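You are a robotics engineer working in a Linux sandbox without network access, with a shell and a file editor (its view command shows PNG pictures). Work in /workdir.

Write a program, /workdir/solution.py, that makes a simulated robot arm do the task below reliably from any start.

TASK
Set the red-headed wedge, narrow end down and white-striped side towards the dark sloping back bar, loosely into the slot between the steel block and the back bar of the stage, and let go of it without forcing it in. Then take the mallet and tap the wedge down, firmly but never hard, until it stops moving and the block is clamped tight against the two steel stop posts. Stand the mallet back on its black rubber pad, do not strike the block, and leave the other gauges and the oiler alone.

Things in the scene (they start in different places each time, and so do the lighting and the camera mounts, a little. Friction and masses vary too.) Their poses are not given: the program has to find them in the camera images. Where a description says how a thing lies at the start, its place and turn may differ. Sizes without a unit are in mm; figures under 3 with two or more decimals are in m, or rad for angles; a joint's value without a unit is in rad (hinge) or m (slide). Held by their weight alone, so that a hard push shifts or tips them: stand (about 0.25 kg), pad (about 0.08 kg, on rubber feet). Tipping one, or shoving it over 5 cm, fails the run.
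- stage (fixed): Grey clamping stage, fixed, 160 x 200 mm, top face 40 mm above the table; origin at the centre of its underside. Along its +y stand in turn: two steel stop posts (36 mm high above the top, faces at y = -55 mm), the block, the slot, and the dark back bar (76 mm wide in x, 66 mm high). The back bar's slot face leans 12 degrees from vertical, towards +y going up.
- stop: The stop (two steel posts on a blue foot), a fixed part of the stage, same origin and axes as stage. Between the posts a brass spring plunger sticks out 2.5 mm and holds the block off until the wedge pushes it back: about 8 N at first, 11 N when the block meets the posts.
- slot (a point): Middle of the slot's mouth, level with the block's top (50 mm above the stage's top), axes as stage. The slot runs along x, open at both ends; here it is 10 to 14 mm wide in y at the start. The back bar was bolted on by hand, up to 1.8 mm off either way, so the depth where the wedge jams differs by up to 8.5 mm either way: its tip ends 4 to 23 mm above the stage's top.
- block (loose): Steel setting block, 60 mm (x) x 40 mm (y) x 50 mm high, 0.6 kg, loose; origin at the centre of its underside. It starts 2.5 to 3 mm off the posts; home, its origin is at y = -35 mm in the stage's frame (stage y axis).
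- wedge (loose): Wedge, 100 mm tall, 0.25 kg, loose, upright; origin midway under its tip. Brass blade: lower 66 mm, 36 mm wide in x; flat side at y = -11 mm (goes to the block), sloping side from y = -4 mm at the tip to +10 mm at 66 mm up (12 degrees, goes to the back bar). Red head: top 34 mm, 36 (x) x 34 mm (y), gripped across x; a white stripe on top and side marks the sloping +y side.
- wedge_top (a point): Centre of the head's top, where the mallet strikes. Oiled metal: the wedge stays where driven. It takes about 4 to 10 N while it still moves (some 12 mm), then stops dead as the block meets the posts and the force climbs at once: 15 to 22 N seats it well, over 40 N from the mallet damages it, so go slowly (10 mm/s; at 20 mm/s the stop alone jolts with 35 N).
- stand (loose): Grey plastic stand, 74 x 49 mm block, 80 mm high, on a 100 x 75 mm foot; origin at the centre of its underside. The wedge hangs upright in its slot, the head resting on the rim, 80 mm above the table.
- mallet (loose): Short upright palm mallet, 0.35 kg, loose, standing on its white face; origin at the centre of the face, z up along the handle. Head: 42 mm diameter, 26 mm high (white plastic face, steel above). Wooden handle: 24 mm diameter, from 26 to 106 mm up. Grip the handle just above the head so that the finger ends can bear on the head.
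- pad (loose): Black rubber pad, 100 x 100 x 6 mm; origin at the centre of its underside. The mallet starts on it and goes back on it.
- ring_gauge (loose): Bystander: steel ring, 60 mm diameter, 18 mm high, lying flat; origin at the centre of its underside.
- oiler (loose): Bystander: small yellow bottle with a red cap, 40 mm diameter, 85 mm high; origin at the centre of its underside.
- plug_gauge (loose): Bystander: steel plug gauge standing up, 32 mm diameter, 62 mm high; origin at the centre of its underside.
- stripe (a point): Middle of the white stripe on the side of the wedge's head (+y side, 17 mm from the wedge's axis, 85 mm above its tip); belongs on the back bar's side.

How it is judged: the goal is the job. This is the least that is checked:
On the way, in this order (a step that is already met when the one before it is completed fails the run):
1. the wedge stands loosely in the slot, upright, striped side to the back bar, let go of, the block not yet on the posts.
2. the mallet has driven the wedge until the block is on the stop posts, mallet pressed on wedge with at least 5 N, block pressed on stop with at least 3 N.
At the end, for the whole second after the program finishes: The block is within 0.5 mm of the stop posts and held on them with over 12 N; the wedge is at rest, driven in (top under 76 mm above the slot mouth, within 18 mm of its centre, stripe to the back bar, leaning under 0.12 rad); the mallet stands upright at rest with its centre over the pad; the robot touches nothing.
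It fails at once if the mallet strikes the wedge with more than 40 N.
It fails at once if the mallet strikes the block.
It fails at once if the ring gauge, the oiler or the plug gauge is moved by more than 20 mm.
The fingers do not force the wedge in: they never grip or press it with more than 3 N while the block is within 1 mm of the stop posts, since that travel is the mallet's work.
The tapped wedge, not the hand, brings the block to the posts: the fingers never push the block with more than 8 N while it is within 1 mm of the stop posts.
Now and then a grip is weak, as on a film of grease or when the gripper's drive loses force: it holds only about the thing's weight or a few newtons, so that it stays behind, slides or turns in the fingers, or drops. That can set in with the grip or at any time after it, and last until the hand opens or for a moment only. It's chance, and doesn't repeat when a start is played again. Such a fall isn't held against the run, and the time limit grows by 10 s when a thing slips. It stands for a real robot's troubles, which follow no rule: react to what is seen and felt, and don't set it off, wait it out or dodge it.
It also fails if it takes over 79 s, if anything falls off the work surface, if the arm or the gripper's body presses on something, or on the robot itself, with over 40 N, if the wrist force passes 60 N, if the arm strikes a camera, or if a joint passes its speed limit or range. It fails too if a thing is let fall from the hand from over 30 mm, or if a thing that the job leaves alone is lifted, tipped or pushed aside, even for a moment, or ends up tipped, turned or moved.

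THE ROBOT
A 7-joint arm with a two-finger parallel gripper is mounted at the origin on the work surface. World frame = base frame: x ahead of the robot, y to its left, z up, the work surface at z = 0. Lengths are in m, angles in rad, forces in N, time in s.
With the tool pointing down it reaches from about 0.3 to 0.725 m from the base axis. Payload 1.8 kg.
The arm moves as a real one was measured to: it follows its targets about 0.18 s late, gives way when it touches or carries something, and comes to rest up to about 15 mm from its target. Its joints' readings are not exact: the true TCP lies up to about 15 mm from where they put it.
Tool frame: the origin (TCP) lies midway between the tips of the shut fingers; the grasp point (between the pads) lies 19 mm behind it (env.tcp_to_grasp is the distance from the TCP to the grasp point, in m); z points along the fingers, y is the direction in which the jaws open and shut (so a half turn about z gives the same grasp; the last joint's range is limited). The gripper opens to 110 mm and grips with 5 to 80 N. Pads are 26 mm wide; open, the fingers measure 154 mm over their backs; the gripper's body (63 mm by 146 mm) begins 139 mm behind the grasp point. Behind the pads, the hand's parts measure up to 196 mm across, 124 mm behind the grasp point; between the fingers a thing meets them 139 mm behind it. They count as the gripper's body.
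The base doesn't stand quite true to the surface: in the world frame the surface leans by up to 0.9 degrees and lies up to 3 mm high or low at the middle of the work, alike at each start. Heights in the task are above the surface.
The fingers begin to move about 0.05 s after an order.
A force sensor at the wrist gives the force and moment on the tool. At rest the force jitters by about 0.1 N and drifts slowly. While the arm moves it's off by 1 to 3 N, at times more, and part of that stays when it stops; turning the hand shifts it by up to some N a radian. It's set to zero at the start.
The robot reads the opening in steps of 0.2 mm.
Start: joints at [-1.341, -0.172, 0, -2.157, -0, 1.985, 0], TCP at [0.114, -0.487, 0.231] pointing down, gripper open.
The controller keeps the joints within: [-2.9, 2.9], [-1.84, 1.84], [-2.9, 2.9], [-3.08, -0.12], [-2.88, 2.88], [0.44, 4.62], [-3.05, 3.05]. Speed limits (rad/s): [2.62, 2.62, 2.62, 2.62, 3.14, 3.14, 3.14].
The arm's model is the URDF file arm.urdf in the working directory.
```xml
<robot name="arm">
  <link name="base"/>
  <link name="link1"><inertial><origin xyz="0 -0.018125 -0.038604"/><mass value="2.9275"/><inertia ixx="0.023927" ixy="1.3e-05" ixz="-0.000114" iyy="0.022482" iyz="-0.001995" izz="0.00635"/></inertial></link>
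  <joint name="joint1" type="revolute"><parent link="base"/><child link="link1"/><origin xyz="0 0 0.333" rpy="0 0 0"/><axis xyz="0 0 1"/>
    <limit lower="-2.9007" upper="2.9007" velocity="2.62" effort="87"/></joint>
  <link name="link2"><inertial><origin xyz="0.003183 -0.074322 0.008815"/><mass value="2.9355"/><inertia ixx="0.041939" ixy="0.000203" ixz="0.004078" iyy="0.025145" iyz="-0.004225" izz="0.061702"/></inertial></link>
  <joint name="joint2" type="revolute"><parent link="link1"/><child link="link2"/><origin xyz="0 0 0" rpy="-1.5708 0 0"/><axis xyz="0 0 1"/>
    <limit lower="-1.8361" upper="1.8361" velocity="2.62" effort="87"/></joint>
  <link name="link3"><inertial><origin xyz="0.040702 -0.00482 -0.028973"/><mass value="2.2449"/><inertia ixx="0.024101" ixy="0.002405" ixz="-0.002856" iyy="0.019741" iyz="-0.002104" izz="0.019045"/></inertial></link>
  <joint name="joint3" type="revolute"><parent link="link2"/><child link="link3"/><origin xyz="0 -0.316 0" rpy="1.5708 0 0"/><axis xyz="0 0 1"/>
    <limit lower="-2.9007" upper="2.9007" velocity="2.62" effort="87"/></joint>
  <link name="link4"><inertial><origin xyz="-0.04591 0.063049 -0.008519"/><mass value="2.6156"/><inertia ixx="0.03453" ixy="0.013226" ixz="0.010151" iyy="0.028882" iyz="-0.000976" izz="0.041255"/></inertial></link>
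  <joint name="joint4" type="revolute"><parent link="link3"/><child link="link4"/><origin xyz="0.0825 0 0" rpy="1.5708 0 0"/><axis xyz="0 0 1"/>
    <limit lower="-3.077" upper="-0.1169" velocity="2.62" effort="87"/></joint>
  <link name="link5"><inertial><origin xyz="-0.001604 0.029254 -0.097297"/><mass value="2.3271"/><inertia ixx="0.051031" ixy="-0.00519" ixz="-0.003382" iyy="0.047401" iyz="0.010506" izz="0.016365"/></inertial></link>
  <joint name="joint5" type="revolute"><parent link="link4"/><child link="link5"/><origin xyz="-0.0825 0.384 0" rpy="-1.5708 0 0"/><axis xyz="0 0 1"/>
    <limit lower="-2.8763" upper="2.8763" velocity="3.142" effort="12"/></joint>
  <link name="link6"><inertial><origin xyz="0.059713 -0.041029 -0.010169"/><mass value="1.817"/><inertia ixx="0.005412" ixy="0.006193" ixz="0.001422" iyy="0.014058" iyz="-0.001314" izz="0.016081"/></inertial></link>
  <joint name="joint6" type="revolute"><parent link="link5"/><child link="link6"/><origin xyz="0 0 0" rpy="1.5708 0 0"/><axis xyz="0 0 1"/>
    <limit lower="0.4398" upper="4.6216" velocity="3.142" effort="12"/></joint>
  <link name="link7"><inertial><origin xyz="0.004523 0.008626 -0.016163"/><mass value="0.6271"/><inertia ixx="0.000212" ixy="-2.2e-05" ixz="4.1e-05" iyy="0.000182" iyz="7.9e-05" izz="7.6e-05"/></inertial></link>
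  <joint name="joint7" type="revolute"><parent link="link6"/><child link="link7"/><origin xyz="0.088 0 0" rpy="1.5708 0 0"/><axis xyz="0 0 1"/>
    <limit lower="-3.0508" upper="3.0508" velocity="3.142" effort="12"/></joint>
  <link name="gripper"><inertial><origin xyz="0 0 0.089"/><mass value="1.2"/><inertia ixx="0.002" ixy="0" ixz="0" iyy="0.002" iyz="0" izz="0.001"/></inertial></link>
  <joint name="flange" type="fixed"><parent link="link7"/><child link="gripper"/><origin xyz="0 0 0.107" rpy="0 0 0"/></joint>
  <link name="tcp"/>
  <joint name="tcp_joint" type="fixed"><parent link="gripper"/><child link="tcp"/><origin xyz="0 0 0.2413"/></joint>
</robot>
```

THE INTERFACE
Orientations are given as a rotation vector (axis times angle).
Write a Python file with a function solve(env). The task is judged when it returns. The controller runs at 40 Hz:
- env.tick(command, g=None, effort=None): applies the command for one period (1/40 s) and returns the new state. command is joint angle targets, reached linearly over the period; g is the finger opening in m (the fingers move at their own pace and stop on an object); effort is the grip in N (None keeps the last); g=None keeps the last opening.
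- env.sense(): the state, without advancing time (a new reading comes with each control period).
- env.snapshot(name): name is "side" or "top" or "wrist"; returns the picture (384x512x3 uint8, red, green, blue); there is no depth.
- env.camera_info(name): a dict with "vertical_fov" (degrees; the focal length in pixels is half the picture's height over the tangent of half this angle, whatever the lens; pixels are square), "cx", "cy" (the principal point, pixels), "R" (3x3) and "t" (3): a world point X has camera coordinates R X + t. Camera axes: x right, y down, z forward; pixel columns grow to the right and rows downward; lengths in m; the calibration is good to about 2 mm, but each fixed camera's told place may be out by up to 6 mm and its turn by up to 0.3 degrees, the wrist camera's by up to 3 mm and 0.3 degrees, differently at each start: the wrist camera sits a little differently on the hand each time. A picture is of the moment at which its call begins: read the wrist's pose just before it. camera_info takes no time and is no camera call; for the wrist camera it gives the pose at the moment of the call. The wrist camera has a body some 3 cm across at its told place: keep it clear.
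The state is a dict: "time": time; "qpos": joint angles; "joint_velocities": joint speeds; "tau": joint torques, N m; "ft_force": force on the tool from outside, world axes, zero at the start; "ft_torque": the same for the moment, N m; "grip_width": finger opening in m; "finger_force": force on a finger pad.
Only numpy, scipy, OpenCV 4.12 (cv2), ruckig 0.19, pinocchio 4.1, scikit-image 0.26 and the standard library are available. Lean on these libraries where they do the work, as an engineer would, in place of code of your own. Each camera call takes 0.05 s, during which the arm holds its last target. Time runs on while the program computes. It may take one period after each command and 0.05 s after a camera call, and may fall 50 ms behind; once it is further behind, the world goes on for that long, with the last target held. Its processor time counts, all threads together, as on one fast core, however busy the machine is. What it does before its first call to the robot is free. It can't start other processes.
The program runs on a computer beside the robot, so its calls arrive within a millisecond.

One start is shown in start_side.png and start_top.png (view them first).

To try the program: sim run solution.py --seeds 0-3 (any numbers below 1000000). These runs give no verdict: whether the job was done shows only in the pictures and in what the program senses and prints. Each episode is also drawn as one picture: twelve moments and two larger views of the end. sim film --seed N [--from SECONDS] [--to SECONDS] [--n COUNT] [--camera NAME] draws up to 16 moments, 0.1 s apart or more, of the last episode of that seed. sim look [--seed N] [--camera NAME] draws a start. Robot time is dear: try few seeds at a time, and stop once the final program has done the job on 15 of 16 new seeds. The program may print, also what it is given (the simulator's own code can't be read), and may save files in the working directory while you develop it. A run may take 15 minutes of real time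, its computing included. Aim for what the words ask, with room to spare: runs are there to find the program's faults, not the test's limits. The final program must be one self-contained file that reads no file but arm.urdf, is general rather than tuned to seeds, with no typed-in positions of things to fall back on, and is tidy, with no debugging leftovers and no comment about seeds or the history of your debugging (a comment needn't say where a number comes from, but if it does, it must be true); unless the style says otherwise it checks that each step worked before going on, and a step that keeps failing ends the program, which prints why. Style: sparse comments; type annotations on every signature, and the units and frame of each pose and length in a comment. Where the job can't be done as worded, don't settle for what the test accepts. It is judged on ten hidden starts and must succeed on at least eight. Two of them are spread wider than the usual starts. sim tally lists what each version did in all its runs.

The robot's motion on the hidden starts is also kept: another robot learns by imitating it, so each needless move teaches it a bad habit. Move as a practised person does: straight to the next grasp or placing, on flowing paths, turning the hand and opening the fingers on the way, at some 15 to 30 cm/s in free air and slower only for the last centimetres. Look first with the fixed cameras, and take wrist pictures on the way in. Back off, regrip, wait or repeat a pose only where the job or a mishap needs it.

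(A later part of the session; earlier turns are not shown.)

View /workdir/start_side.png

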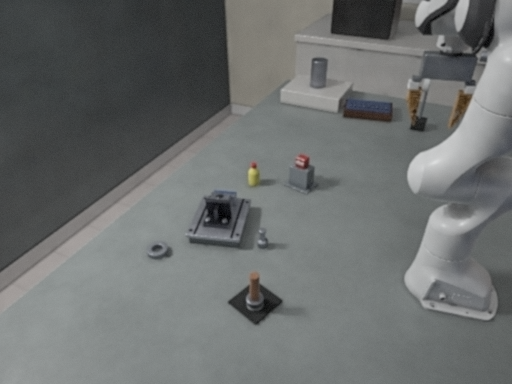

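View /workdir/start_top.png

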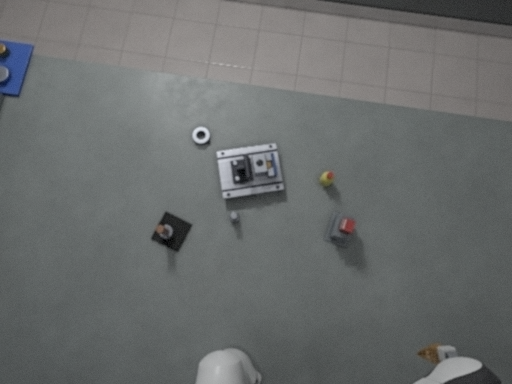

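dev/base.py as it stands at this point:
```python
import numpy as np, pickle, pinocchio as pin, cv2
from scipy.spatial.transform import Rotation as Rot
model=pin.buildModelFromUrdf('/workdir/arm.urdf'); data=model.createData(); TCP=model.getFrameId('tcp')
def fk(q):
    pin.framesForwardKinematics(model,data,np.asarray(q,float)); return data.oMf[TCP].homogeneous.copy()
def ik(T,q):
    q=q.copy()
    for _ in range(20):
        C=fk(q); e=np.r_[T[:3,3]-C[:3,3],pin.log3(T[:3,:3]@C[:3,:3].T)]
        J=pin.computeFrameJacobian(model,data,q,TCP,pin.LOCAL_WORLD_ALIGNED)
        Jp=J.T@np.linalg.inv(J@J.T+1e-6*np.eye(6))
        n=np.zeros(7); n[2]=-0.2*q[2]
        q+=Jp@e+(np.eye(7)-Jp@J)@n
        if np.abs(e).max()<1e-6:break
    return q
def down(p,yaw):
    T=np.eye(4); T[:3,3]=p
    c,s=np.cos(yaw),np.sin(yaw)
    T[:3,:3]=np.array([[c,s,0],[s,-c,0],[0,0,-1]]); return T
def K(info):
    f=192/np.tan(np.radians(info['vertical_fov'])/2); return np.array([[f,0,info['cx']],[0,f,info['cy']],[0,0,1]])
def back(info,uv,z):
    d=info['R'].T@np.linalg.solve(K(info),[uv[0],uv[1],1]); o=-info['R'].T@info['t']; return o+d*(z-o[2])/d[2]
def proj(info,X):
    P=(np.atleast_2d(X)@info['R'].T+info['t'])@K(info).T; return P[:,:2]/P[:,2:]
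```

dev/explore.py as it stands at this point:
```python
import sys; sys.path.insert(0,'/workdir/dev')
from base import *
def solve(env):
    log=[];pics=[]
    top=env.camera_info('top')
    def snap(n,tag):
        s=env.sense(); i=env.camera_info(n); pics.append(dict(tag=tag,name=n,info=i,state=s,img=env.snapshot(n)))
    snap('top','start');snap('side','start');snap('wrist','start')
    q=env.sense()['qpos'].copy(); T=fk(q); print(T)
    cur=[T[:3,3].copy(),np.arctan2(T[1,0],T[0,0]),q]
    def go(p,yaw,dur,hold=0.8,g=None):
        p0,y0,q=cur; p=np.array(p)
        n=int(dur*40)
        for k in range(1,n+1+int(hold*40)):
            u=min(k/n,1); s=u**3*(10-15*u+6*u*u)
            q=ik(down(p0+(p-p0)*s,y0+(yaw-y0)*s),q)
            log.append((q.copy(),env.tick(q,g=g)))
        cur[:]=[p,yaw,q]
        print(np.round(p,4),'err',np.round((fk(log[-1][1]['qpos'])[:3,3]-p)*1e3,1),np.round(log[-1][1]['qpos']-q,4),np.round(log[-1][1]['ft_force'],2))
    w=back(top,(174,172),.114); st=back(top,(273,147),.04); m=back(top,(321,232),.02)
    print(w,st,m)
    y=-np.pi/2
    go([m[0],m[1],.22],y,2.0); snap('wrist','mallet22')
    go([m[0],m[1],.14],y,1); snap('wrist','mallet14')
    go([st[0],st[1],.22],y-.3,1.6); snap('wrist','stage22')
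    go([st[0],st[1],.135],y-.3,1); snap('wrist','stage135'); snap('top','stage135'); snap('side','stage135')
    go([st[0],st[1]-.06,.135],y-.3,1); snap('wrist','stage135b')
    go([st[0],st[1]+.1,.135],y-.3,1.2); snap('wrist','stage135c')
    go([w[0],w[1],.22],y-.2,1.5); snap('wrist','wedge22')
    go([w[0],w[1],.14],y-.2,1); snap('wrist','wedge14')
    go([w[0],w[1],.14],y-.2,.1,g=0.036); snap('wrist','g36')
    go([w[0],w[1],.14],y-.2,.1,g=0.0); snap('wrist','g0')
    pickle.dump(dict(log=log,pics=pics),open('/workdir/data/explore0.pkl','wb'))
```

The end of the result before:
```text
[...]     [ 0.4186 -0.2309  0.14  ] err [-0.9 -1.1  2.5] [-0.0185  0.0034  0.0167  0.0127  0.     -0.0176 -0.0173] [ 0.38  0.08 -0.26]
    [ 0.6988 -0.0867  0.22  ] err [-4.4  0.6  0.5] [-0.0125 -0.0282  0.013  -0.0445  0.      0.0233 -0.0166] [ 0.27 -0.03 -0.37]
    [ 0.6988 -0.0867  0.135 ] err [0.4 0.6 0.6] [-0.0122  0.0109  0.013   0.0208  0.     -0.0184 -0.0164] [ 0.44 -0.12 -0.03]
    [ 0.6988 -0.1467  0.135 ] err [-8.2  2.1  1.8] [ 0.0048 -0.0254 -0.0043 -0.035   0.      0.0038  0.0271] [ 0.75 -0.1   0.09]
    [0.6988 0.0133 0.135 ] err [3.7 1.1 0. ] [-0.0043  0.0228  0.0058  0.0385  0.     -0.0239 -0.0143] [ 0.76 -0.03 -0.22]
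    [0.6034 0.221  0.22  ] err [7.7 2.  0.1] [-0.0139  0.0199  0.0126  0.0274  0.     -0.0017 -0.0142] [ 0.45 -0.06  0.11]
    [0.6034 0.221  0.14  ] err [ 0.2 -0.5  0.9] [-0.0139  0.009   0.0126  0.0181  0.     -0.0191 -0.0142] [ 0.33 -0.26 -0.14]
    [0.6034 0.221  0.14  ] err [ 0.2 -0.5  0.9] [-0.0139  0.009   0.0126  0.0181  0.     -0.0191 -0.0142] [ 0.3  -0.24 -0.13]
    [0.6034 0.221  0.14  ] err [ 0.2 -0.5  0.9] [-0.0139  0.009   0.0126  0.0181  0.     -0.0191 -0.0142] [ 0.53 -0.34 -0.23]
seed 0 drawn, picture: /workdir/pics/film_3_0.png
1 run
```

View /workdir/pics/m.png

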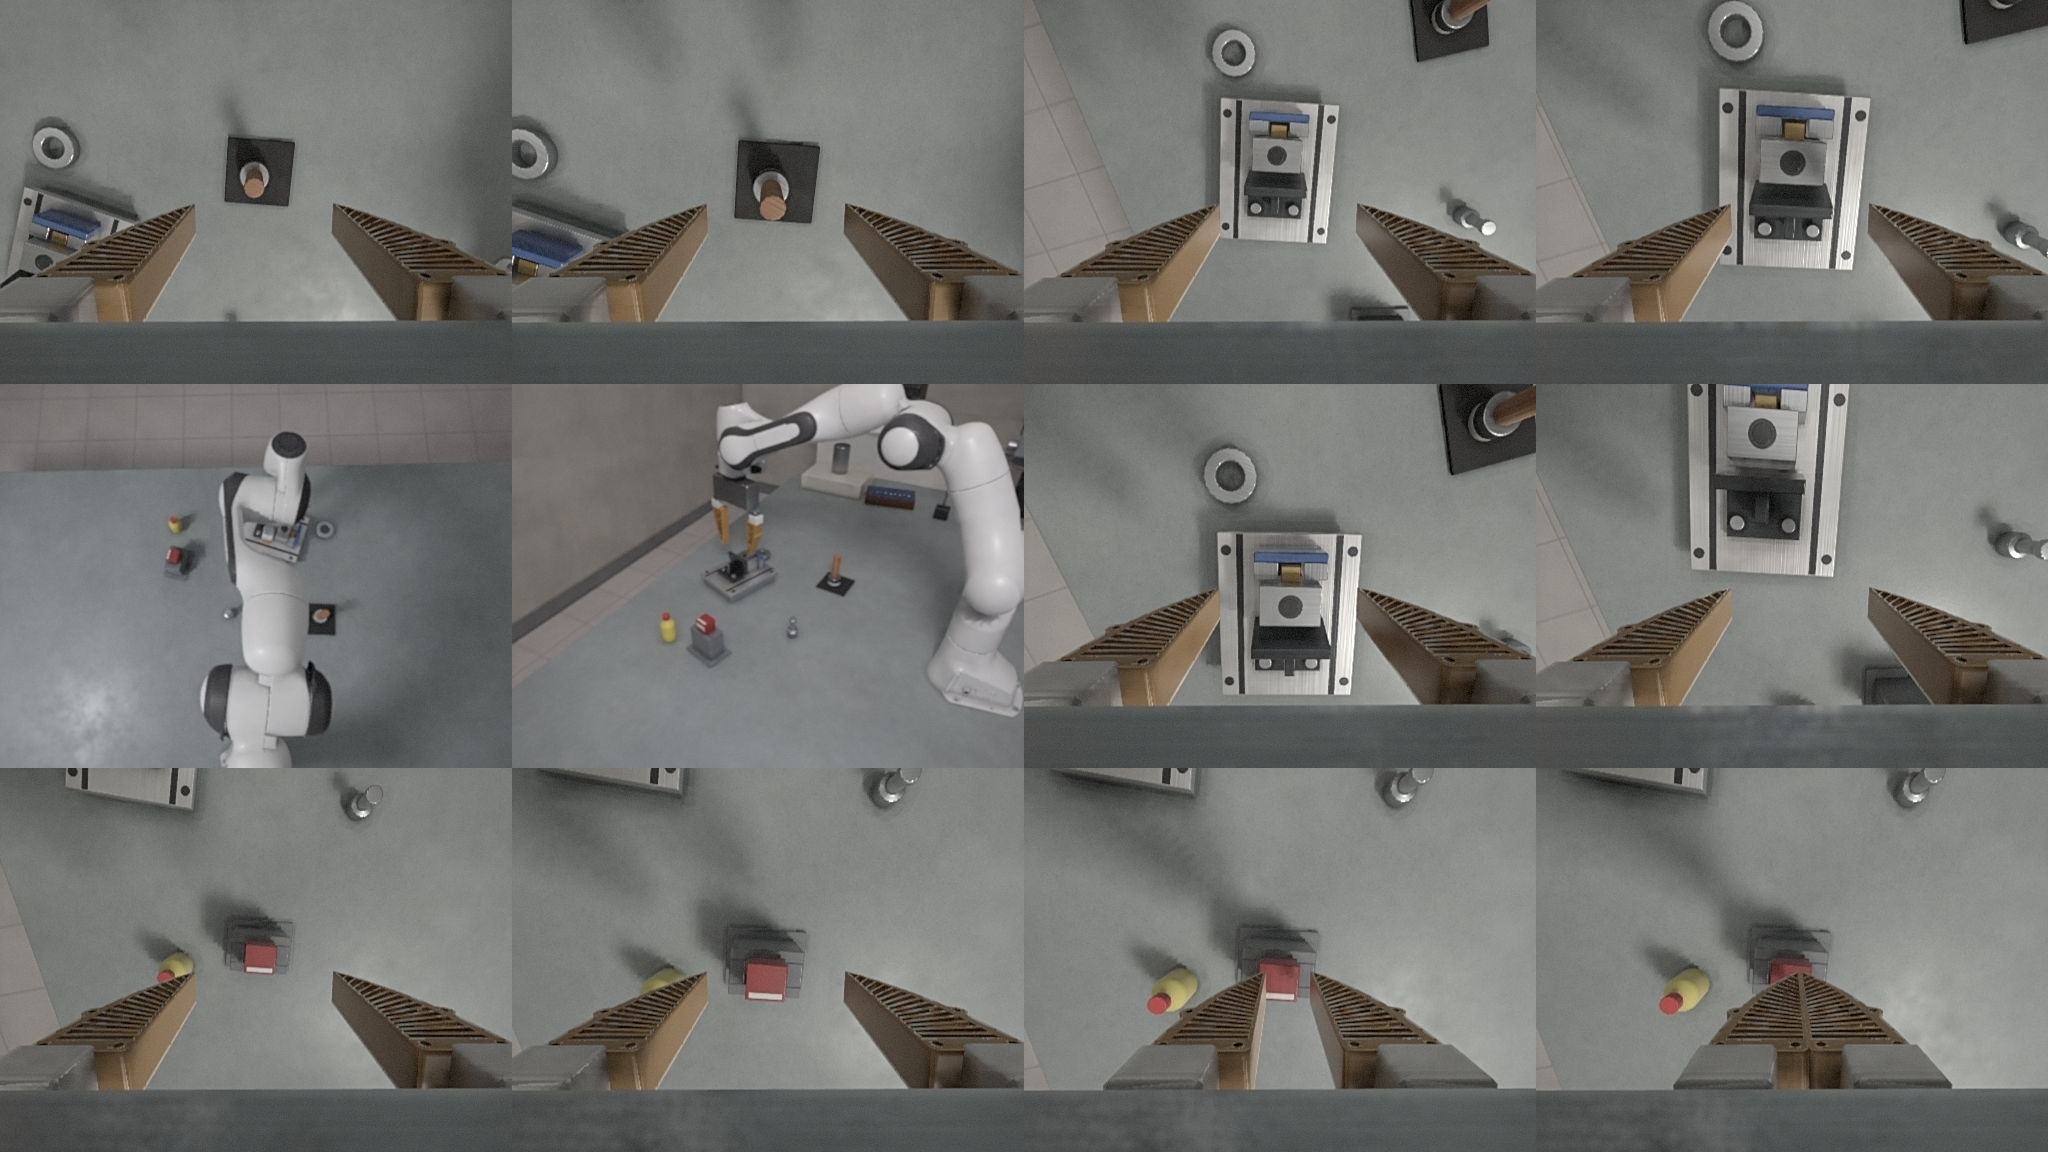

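```bash
cd /workdir; python - <<'E'
import pickle,cv2,numpy as np
d=pickle.load(open('/workdir/data/explore0.pkl','rb'))
P={(p['name'],p['tag']):p for p in d['pics']}
def crop(k,x,y,w,h,f):
    im=P[k]['img'][y:y+h,x:x+w,::-1]; im=(255*(im/255.)**0.7).astype(np.uint8)
    return cv2.resize(im,None,fx=f,fy=f,interpolation=cv2.INTER_CUBIC)
cv2.imwrite('pics/a.png',np.hstack([crop(('wrist','stage135'),175,80,170,200,6),crop(('wrist','stage135c'),145,0,170,200,6)]))
cv2.imwrite('pics/b.png',np.vstack([np.hstack([crop(('wrist','wedge14'),185,140,160,110,6),crop(('wrist','mallet14'),185,125,160,110,6)]),np.hstack([crop(('side','start'),140,160,160,110,6),crop(('wrist','g36'),185,180,160,110,6)])]))
E
```

View /workdir/pics/a.png

View /workdir/pics/b.png

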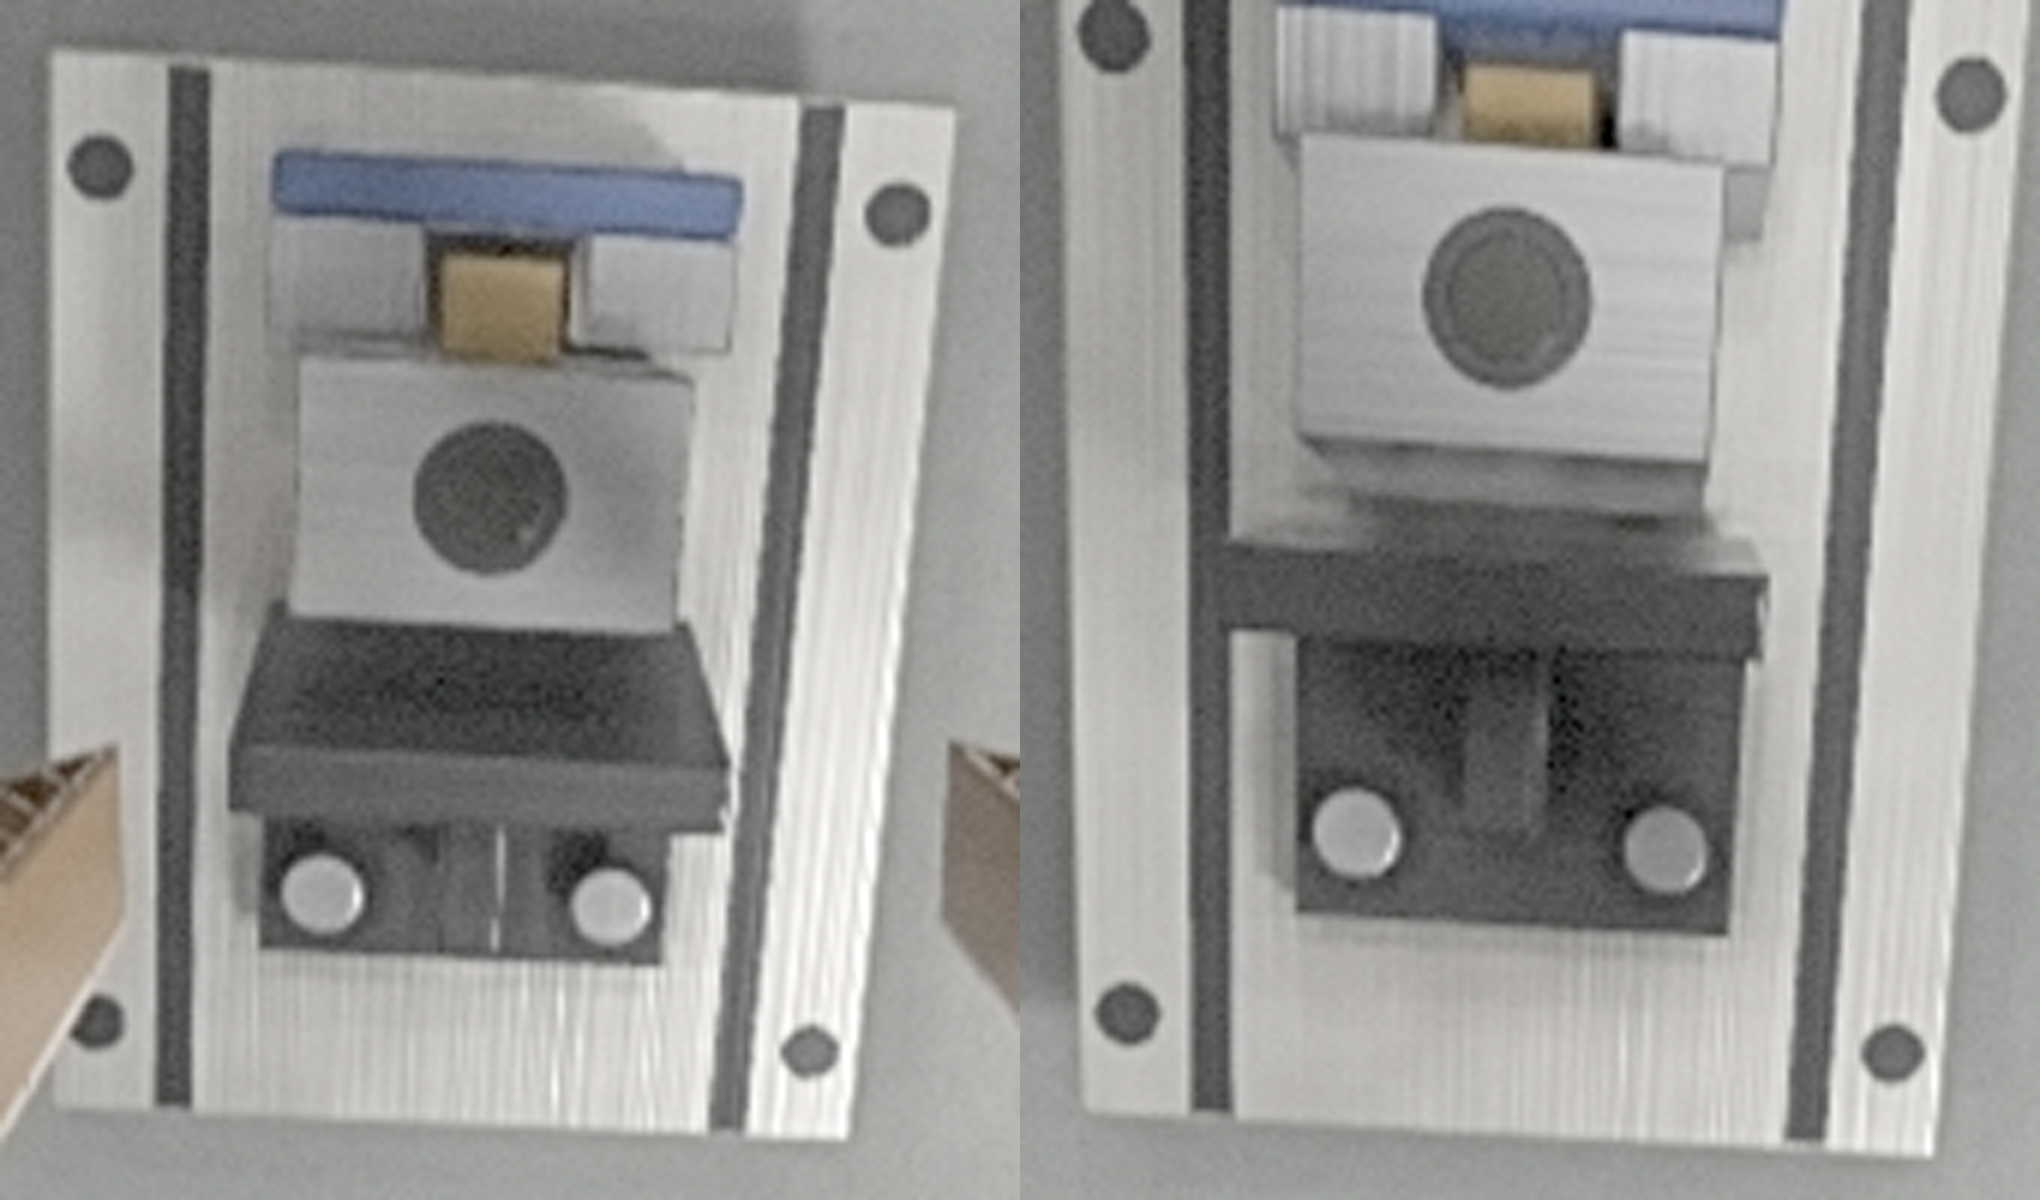

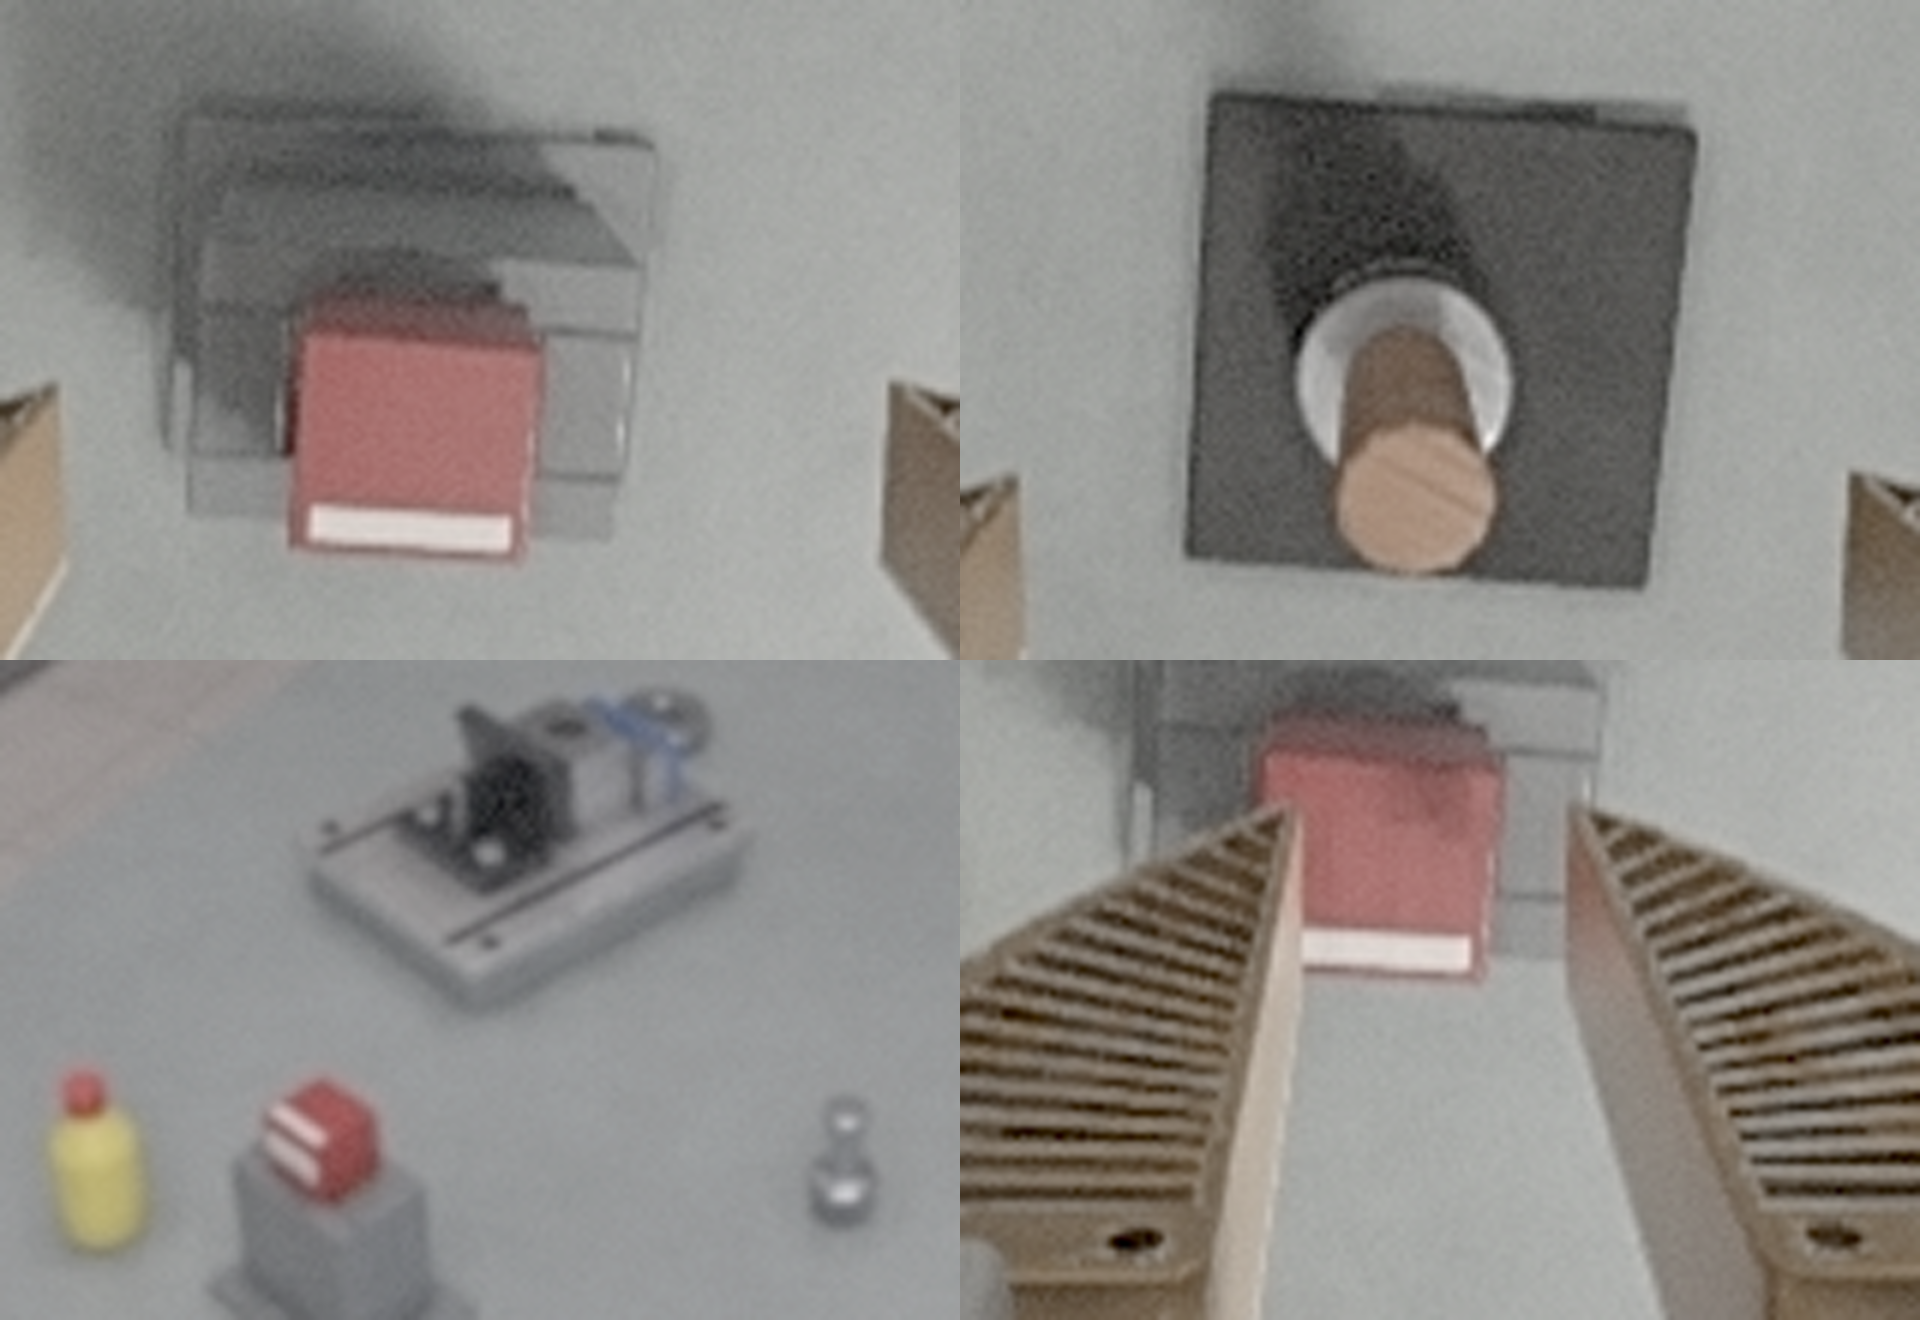

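```bash
cd /workdir; cat > dev/plot.py <<'E'
import numpy as np, cv2
COL=[(200,0,0),(0,150,0),(0,0,220),(0,150,200),(180,0,180),(150,150,0),(0,0,0)]
def plot(rows,fn,W=1800,H=200):
    ims=[]
    for title,t,ys in rows:
        ys=np.asarray(ys); ys=ys.reshape(len(t),-1); t=np.asarray(t)
        im=np.full((H,W,3),255,np.uint8); lo,hi=np.nanmin(ys),np.nanmax(ys); 
        if hi-lo<1e-9: hi=lo+1
        X=lambda v:(70+(v-t[0])/(t[-1]-t[0])*(W-80)); Y=lambda v:(H-15-(v-lo)/(hi-lo)*(H-30))
        st=10**np.floor(np.log10((hi-lo)/2)); st*= 2 if (hi-lo)/st>10 else 1
        for v in np.arange(np.ceil(lo/st)*st,hi,st):
            cv2.line(im,(70,int(Y(v))),(W,int(Y(v))),(215,215,215)); cv2.putText(im,'%.4g'%round(v,8),(2,int(Y(v))+4),0,.4,(0,0,0))
        dt=1 if t[-1]-t[0]>6 else .25
        for v in np.arange(np.ceil(t[0]),t[-1],dt):
            cv2.line(im,(int(X(v)),0),(int(X(v)),H),(215,215,215)); cv2.putText(im,'%g'%v,(int(X(v)),H-2),0,.4,(0,0,0))
        for k in range(ys.shape[1]):
            cv2.polylines(im,[np.round(np.c_[X(t),Y(ys[:,k])]*8).astype(np.int32)],False,COL[k%7],1,cv2.LINE_AA,3)
        cv2.putText(im,title,(80,14),0,.5,(0,0,0)); ims.append(im)
    cv2.imwrite(fn,np.vstack(ims))
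E
cat > dev/an1.py <<'E'
import sys; sys.path.insert(0,'/workdir/dev')
from base import *; from plot import plot
np.set_printoptions(precision=4,suppress=True,linewidth=160)
d=pickle.load(open('/workdir/data/explore0.pkl','rb'))
P={(p['name'],p['tag']):p for p in d['pics']}
for k,p in P.items():
    if k[0]=='wrist':
        C=np.eye(4);C[:3,:3]=p['info']['R'];C[:3,3]=p['info']['t']
        X=np.linalg.inv(fk(p['state']['qpos']))@np.linalg.inv(C); print(k,X[:3,3],Rot.from_matrix(X[:3,:3]).as_rotvec())
print(X)
p=P['wrist','stage135']; Kk=K(p['info'])
px=lambda a,x0=175,y0=80:(np.array(a,float)+.5)/6-.5+[x0,y0]
obj=np.array([[80,-100,40],[-80,-100,40],[-80,100,40],[80,100,40]])/1e3
ok,r,t=cv2.solvePnP(obj,px([[50,48],[955,105],[848,1140],[50,1105]]),Kk,None,flags=cv2.SOLVEPNP_IPPE)
R=cv2.Rodrigues(r)[0]; info=dict(p['info'],R=R,t=t.ravel())
W=p['info']['R'].T@R; print(Rot.from_matrix(W).as_rotvec(),p['info']['R'].T@(t.ravel()-p['info']['t']))
for n,a,z in [('holes',[[100,167],[897,213],[810,1050],[95,1022],[68,167],[133,167]],.04),('slots',[[168,67],[210,70],[800,105],[845,108],[157,1105],[192,1107],[710,1130],[745,1132]],.04),('block',[[302,356],[693,380],[675,633],[290,615],[490,498],[414,498],[567,498]],.09),('bar',[[232,742],[727,770],[722,832],[230,808]],.106),('foot',[[260,948],[660,967]],.05),('bolt',[[322,893],[610,906],[283,893]],.056),('blue',[[273,150],[742,178],[738,240],[272,213]],.076)]:
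    print(n,[np.round(back(info,u,z)[:2]*1e3,1).tolist() for u in px(a)])
qd=np.array([l[0] for l in d['log']]);S=[l[1] for l in d['log']]
t=np.array([s['time'] for s in S]);q=np.array([s['qpos'] for s in S]);v=np.array([s['joint_velocities'] for s in S]);tau=np.array([s['tau'] for s in S])
g=np.array([pin.computeGeneralizedGravity(model,data,x).copy() for x in q])
e=np.array([fk(a)[:3,3]-fk(b)[:3,3] for a,b in zip(q,qd)])
plot([('qd-q',t,qd-q),('v',t,v),('tau-g',t,tau-g),('err mm',t,e*1e3),('F',t,[s['ft_force'] for s in S]),('grip',t,[s['grip_width'] for s in S])],'pics/a.png')
E
python dev/an1.py
```

View /workdir/pics/a.png

```text
('wrist', 'start') [ 0.0662 -0.004  -0.221 ] [-0.1601 -0.1586  1.5653]
('wrist', 'mallet22') [ 0.0662 -0.004  -0.221 ] [-0.1601 -0.1586  1.5653]
('wrist', 'mallet14') [ 0.0662 -0.004  -0.221 ] [-0.1601 -0.1586  1.5653]
('wrist', 'stage22') [ 0.0662 -0.0041 -0.221 ] [-0.1601 -0.1586  1.5653]
('wrist', 'stage135') [ 0.0662 -0.004  -0.221 ] [-0.1601 -0.1586  1.5653]
('wrist', 'stage135b') [ 0.0662 -0.004  -0.221 ] [-0.1601 -0.1586  1.5653]
('wrist', 'stage135c') [ 0.0662 -0.0041 -0.221 ] [-0.1601 -0.1586  1.5653]
('wrist', 'wedge22') [ 0.0662 -0.004  -0.221 ] [-0.1601 -0.1586  1.5653]
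('wrist', 'wedge14') [ 0.0662 -0.004  -0.221 ] [-0.1601 -0.1586  1.5653]
('wrist', 'g36') [ 0.0662 -0.004  -0.221 ] [-0.1601 -0.1586  1.5653]
('wrist', 'g0') [ 0.0662 -0.0041 -0.221 ] [-0.1601 -0.1586  1.5653]
[[-0.0003 -0.9795 -0.2015  0.0662]
 [ 1.     -0.0005  0.0009 -0.0041]
 [-0.001  -0.2015  0.9795 -0.221 ]
 [ 0.      0.      0.      1.    ]]
[0.4265 2.9642 0.713 ] [ 0.6943 -0.12    0.0784]
holes [[-75.9, -88.9], [82.5, -78.8], [56.8, 83.3], [-67.3, 78.2], [-82.3, -88.9], [-69.4, -88.9]]
slots [[-63.4, -111.7], [-54.9, -111.1], [64.4, -103.1], [73.5, -102.4], [-55.9, 92.2], [-49.9, 92.6], [39.0, 96.7], [44.9, 97.0]]
block [[-40.3, -71.7], [47.6, -65.8], [41.7, -6.7], [-41.3, -10.8], [1.9, -37.6], [-14.8, -37.7], [18.9, -37.6]]
bar [[-55.2, 13.6], [54.1, 20.2], [52.5, 34.0], [-55.1, 28.4]]
foot [[-40.4, 64.5], [32.2, 68.1]]
bolt [[-29.9, 53.7], [23.8, 56.3], [-37.2, 53.7]]
blue [[-46.5, -115.3], [58.3, -108.3], [56.7, -92.9], [-46.3, -99.5]]
```

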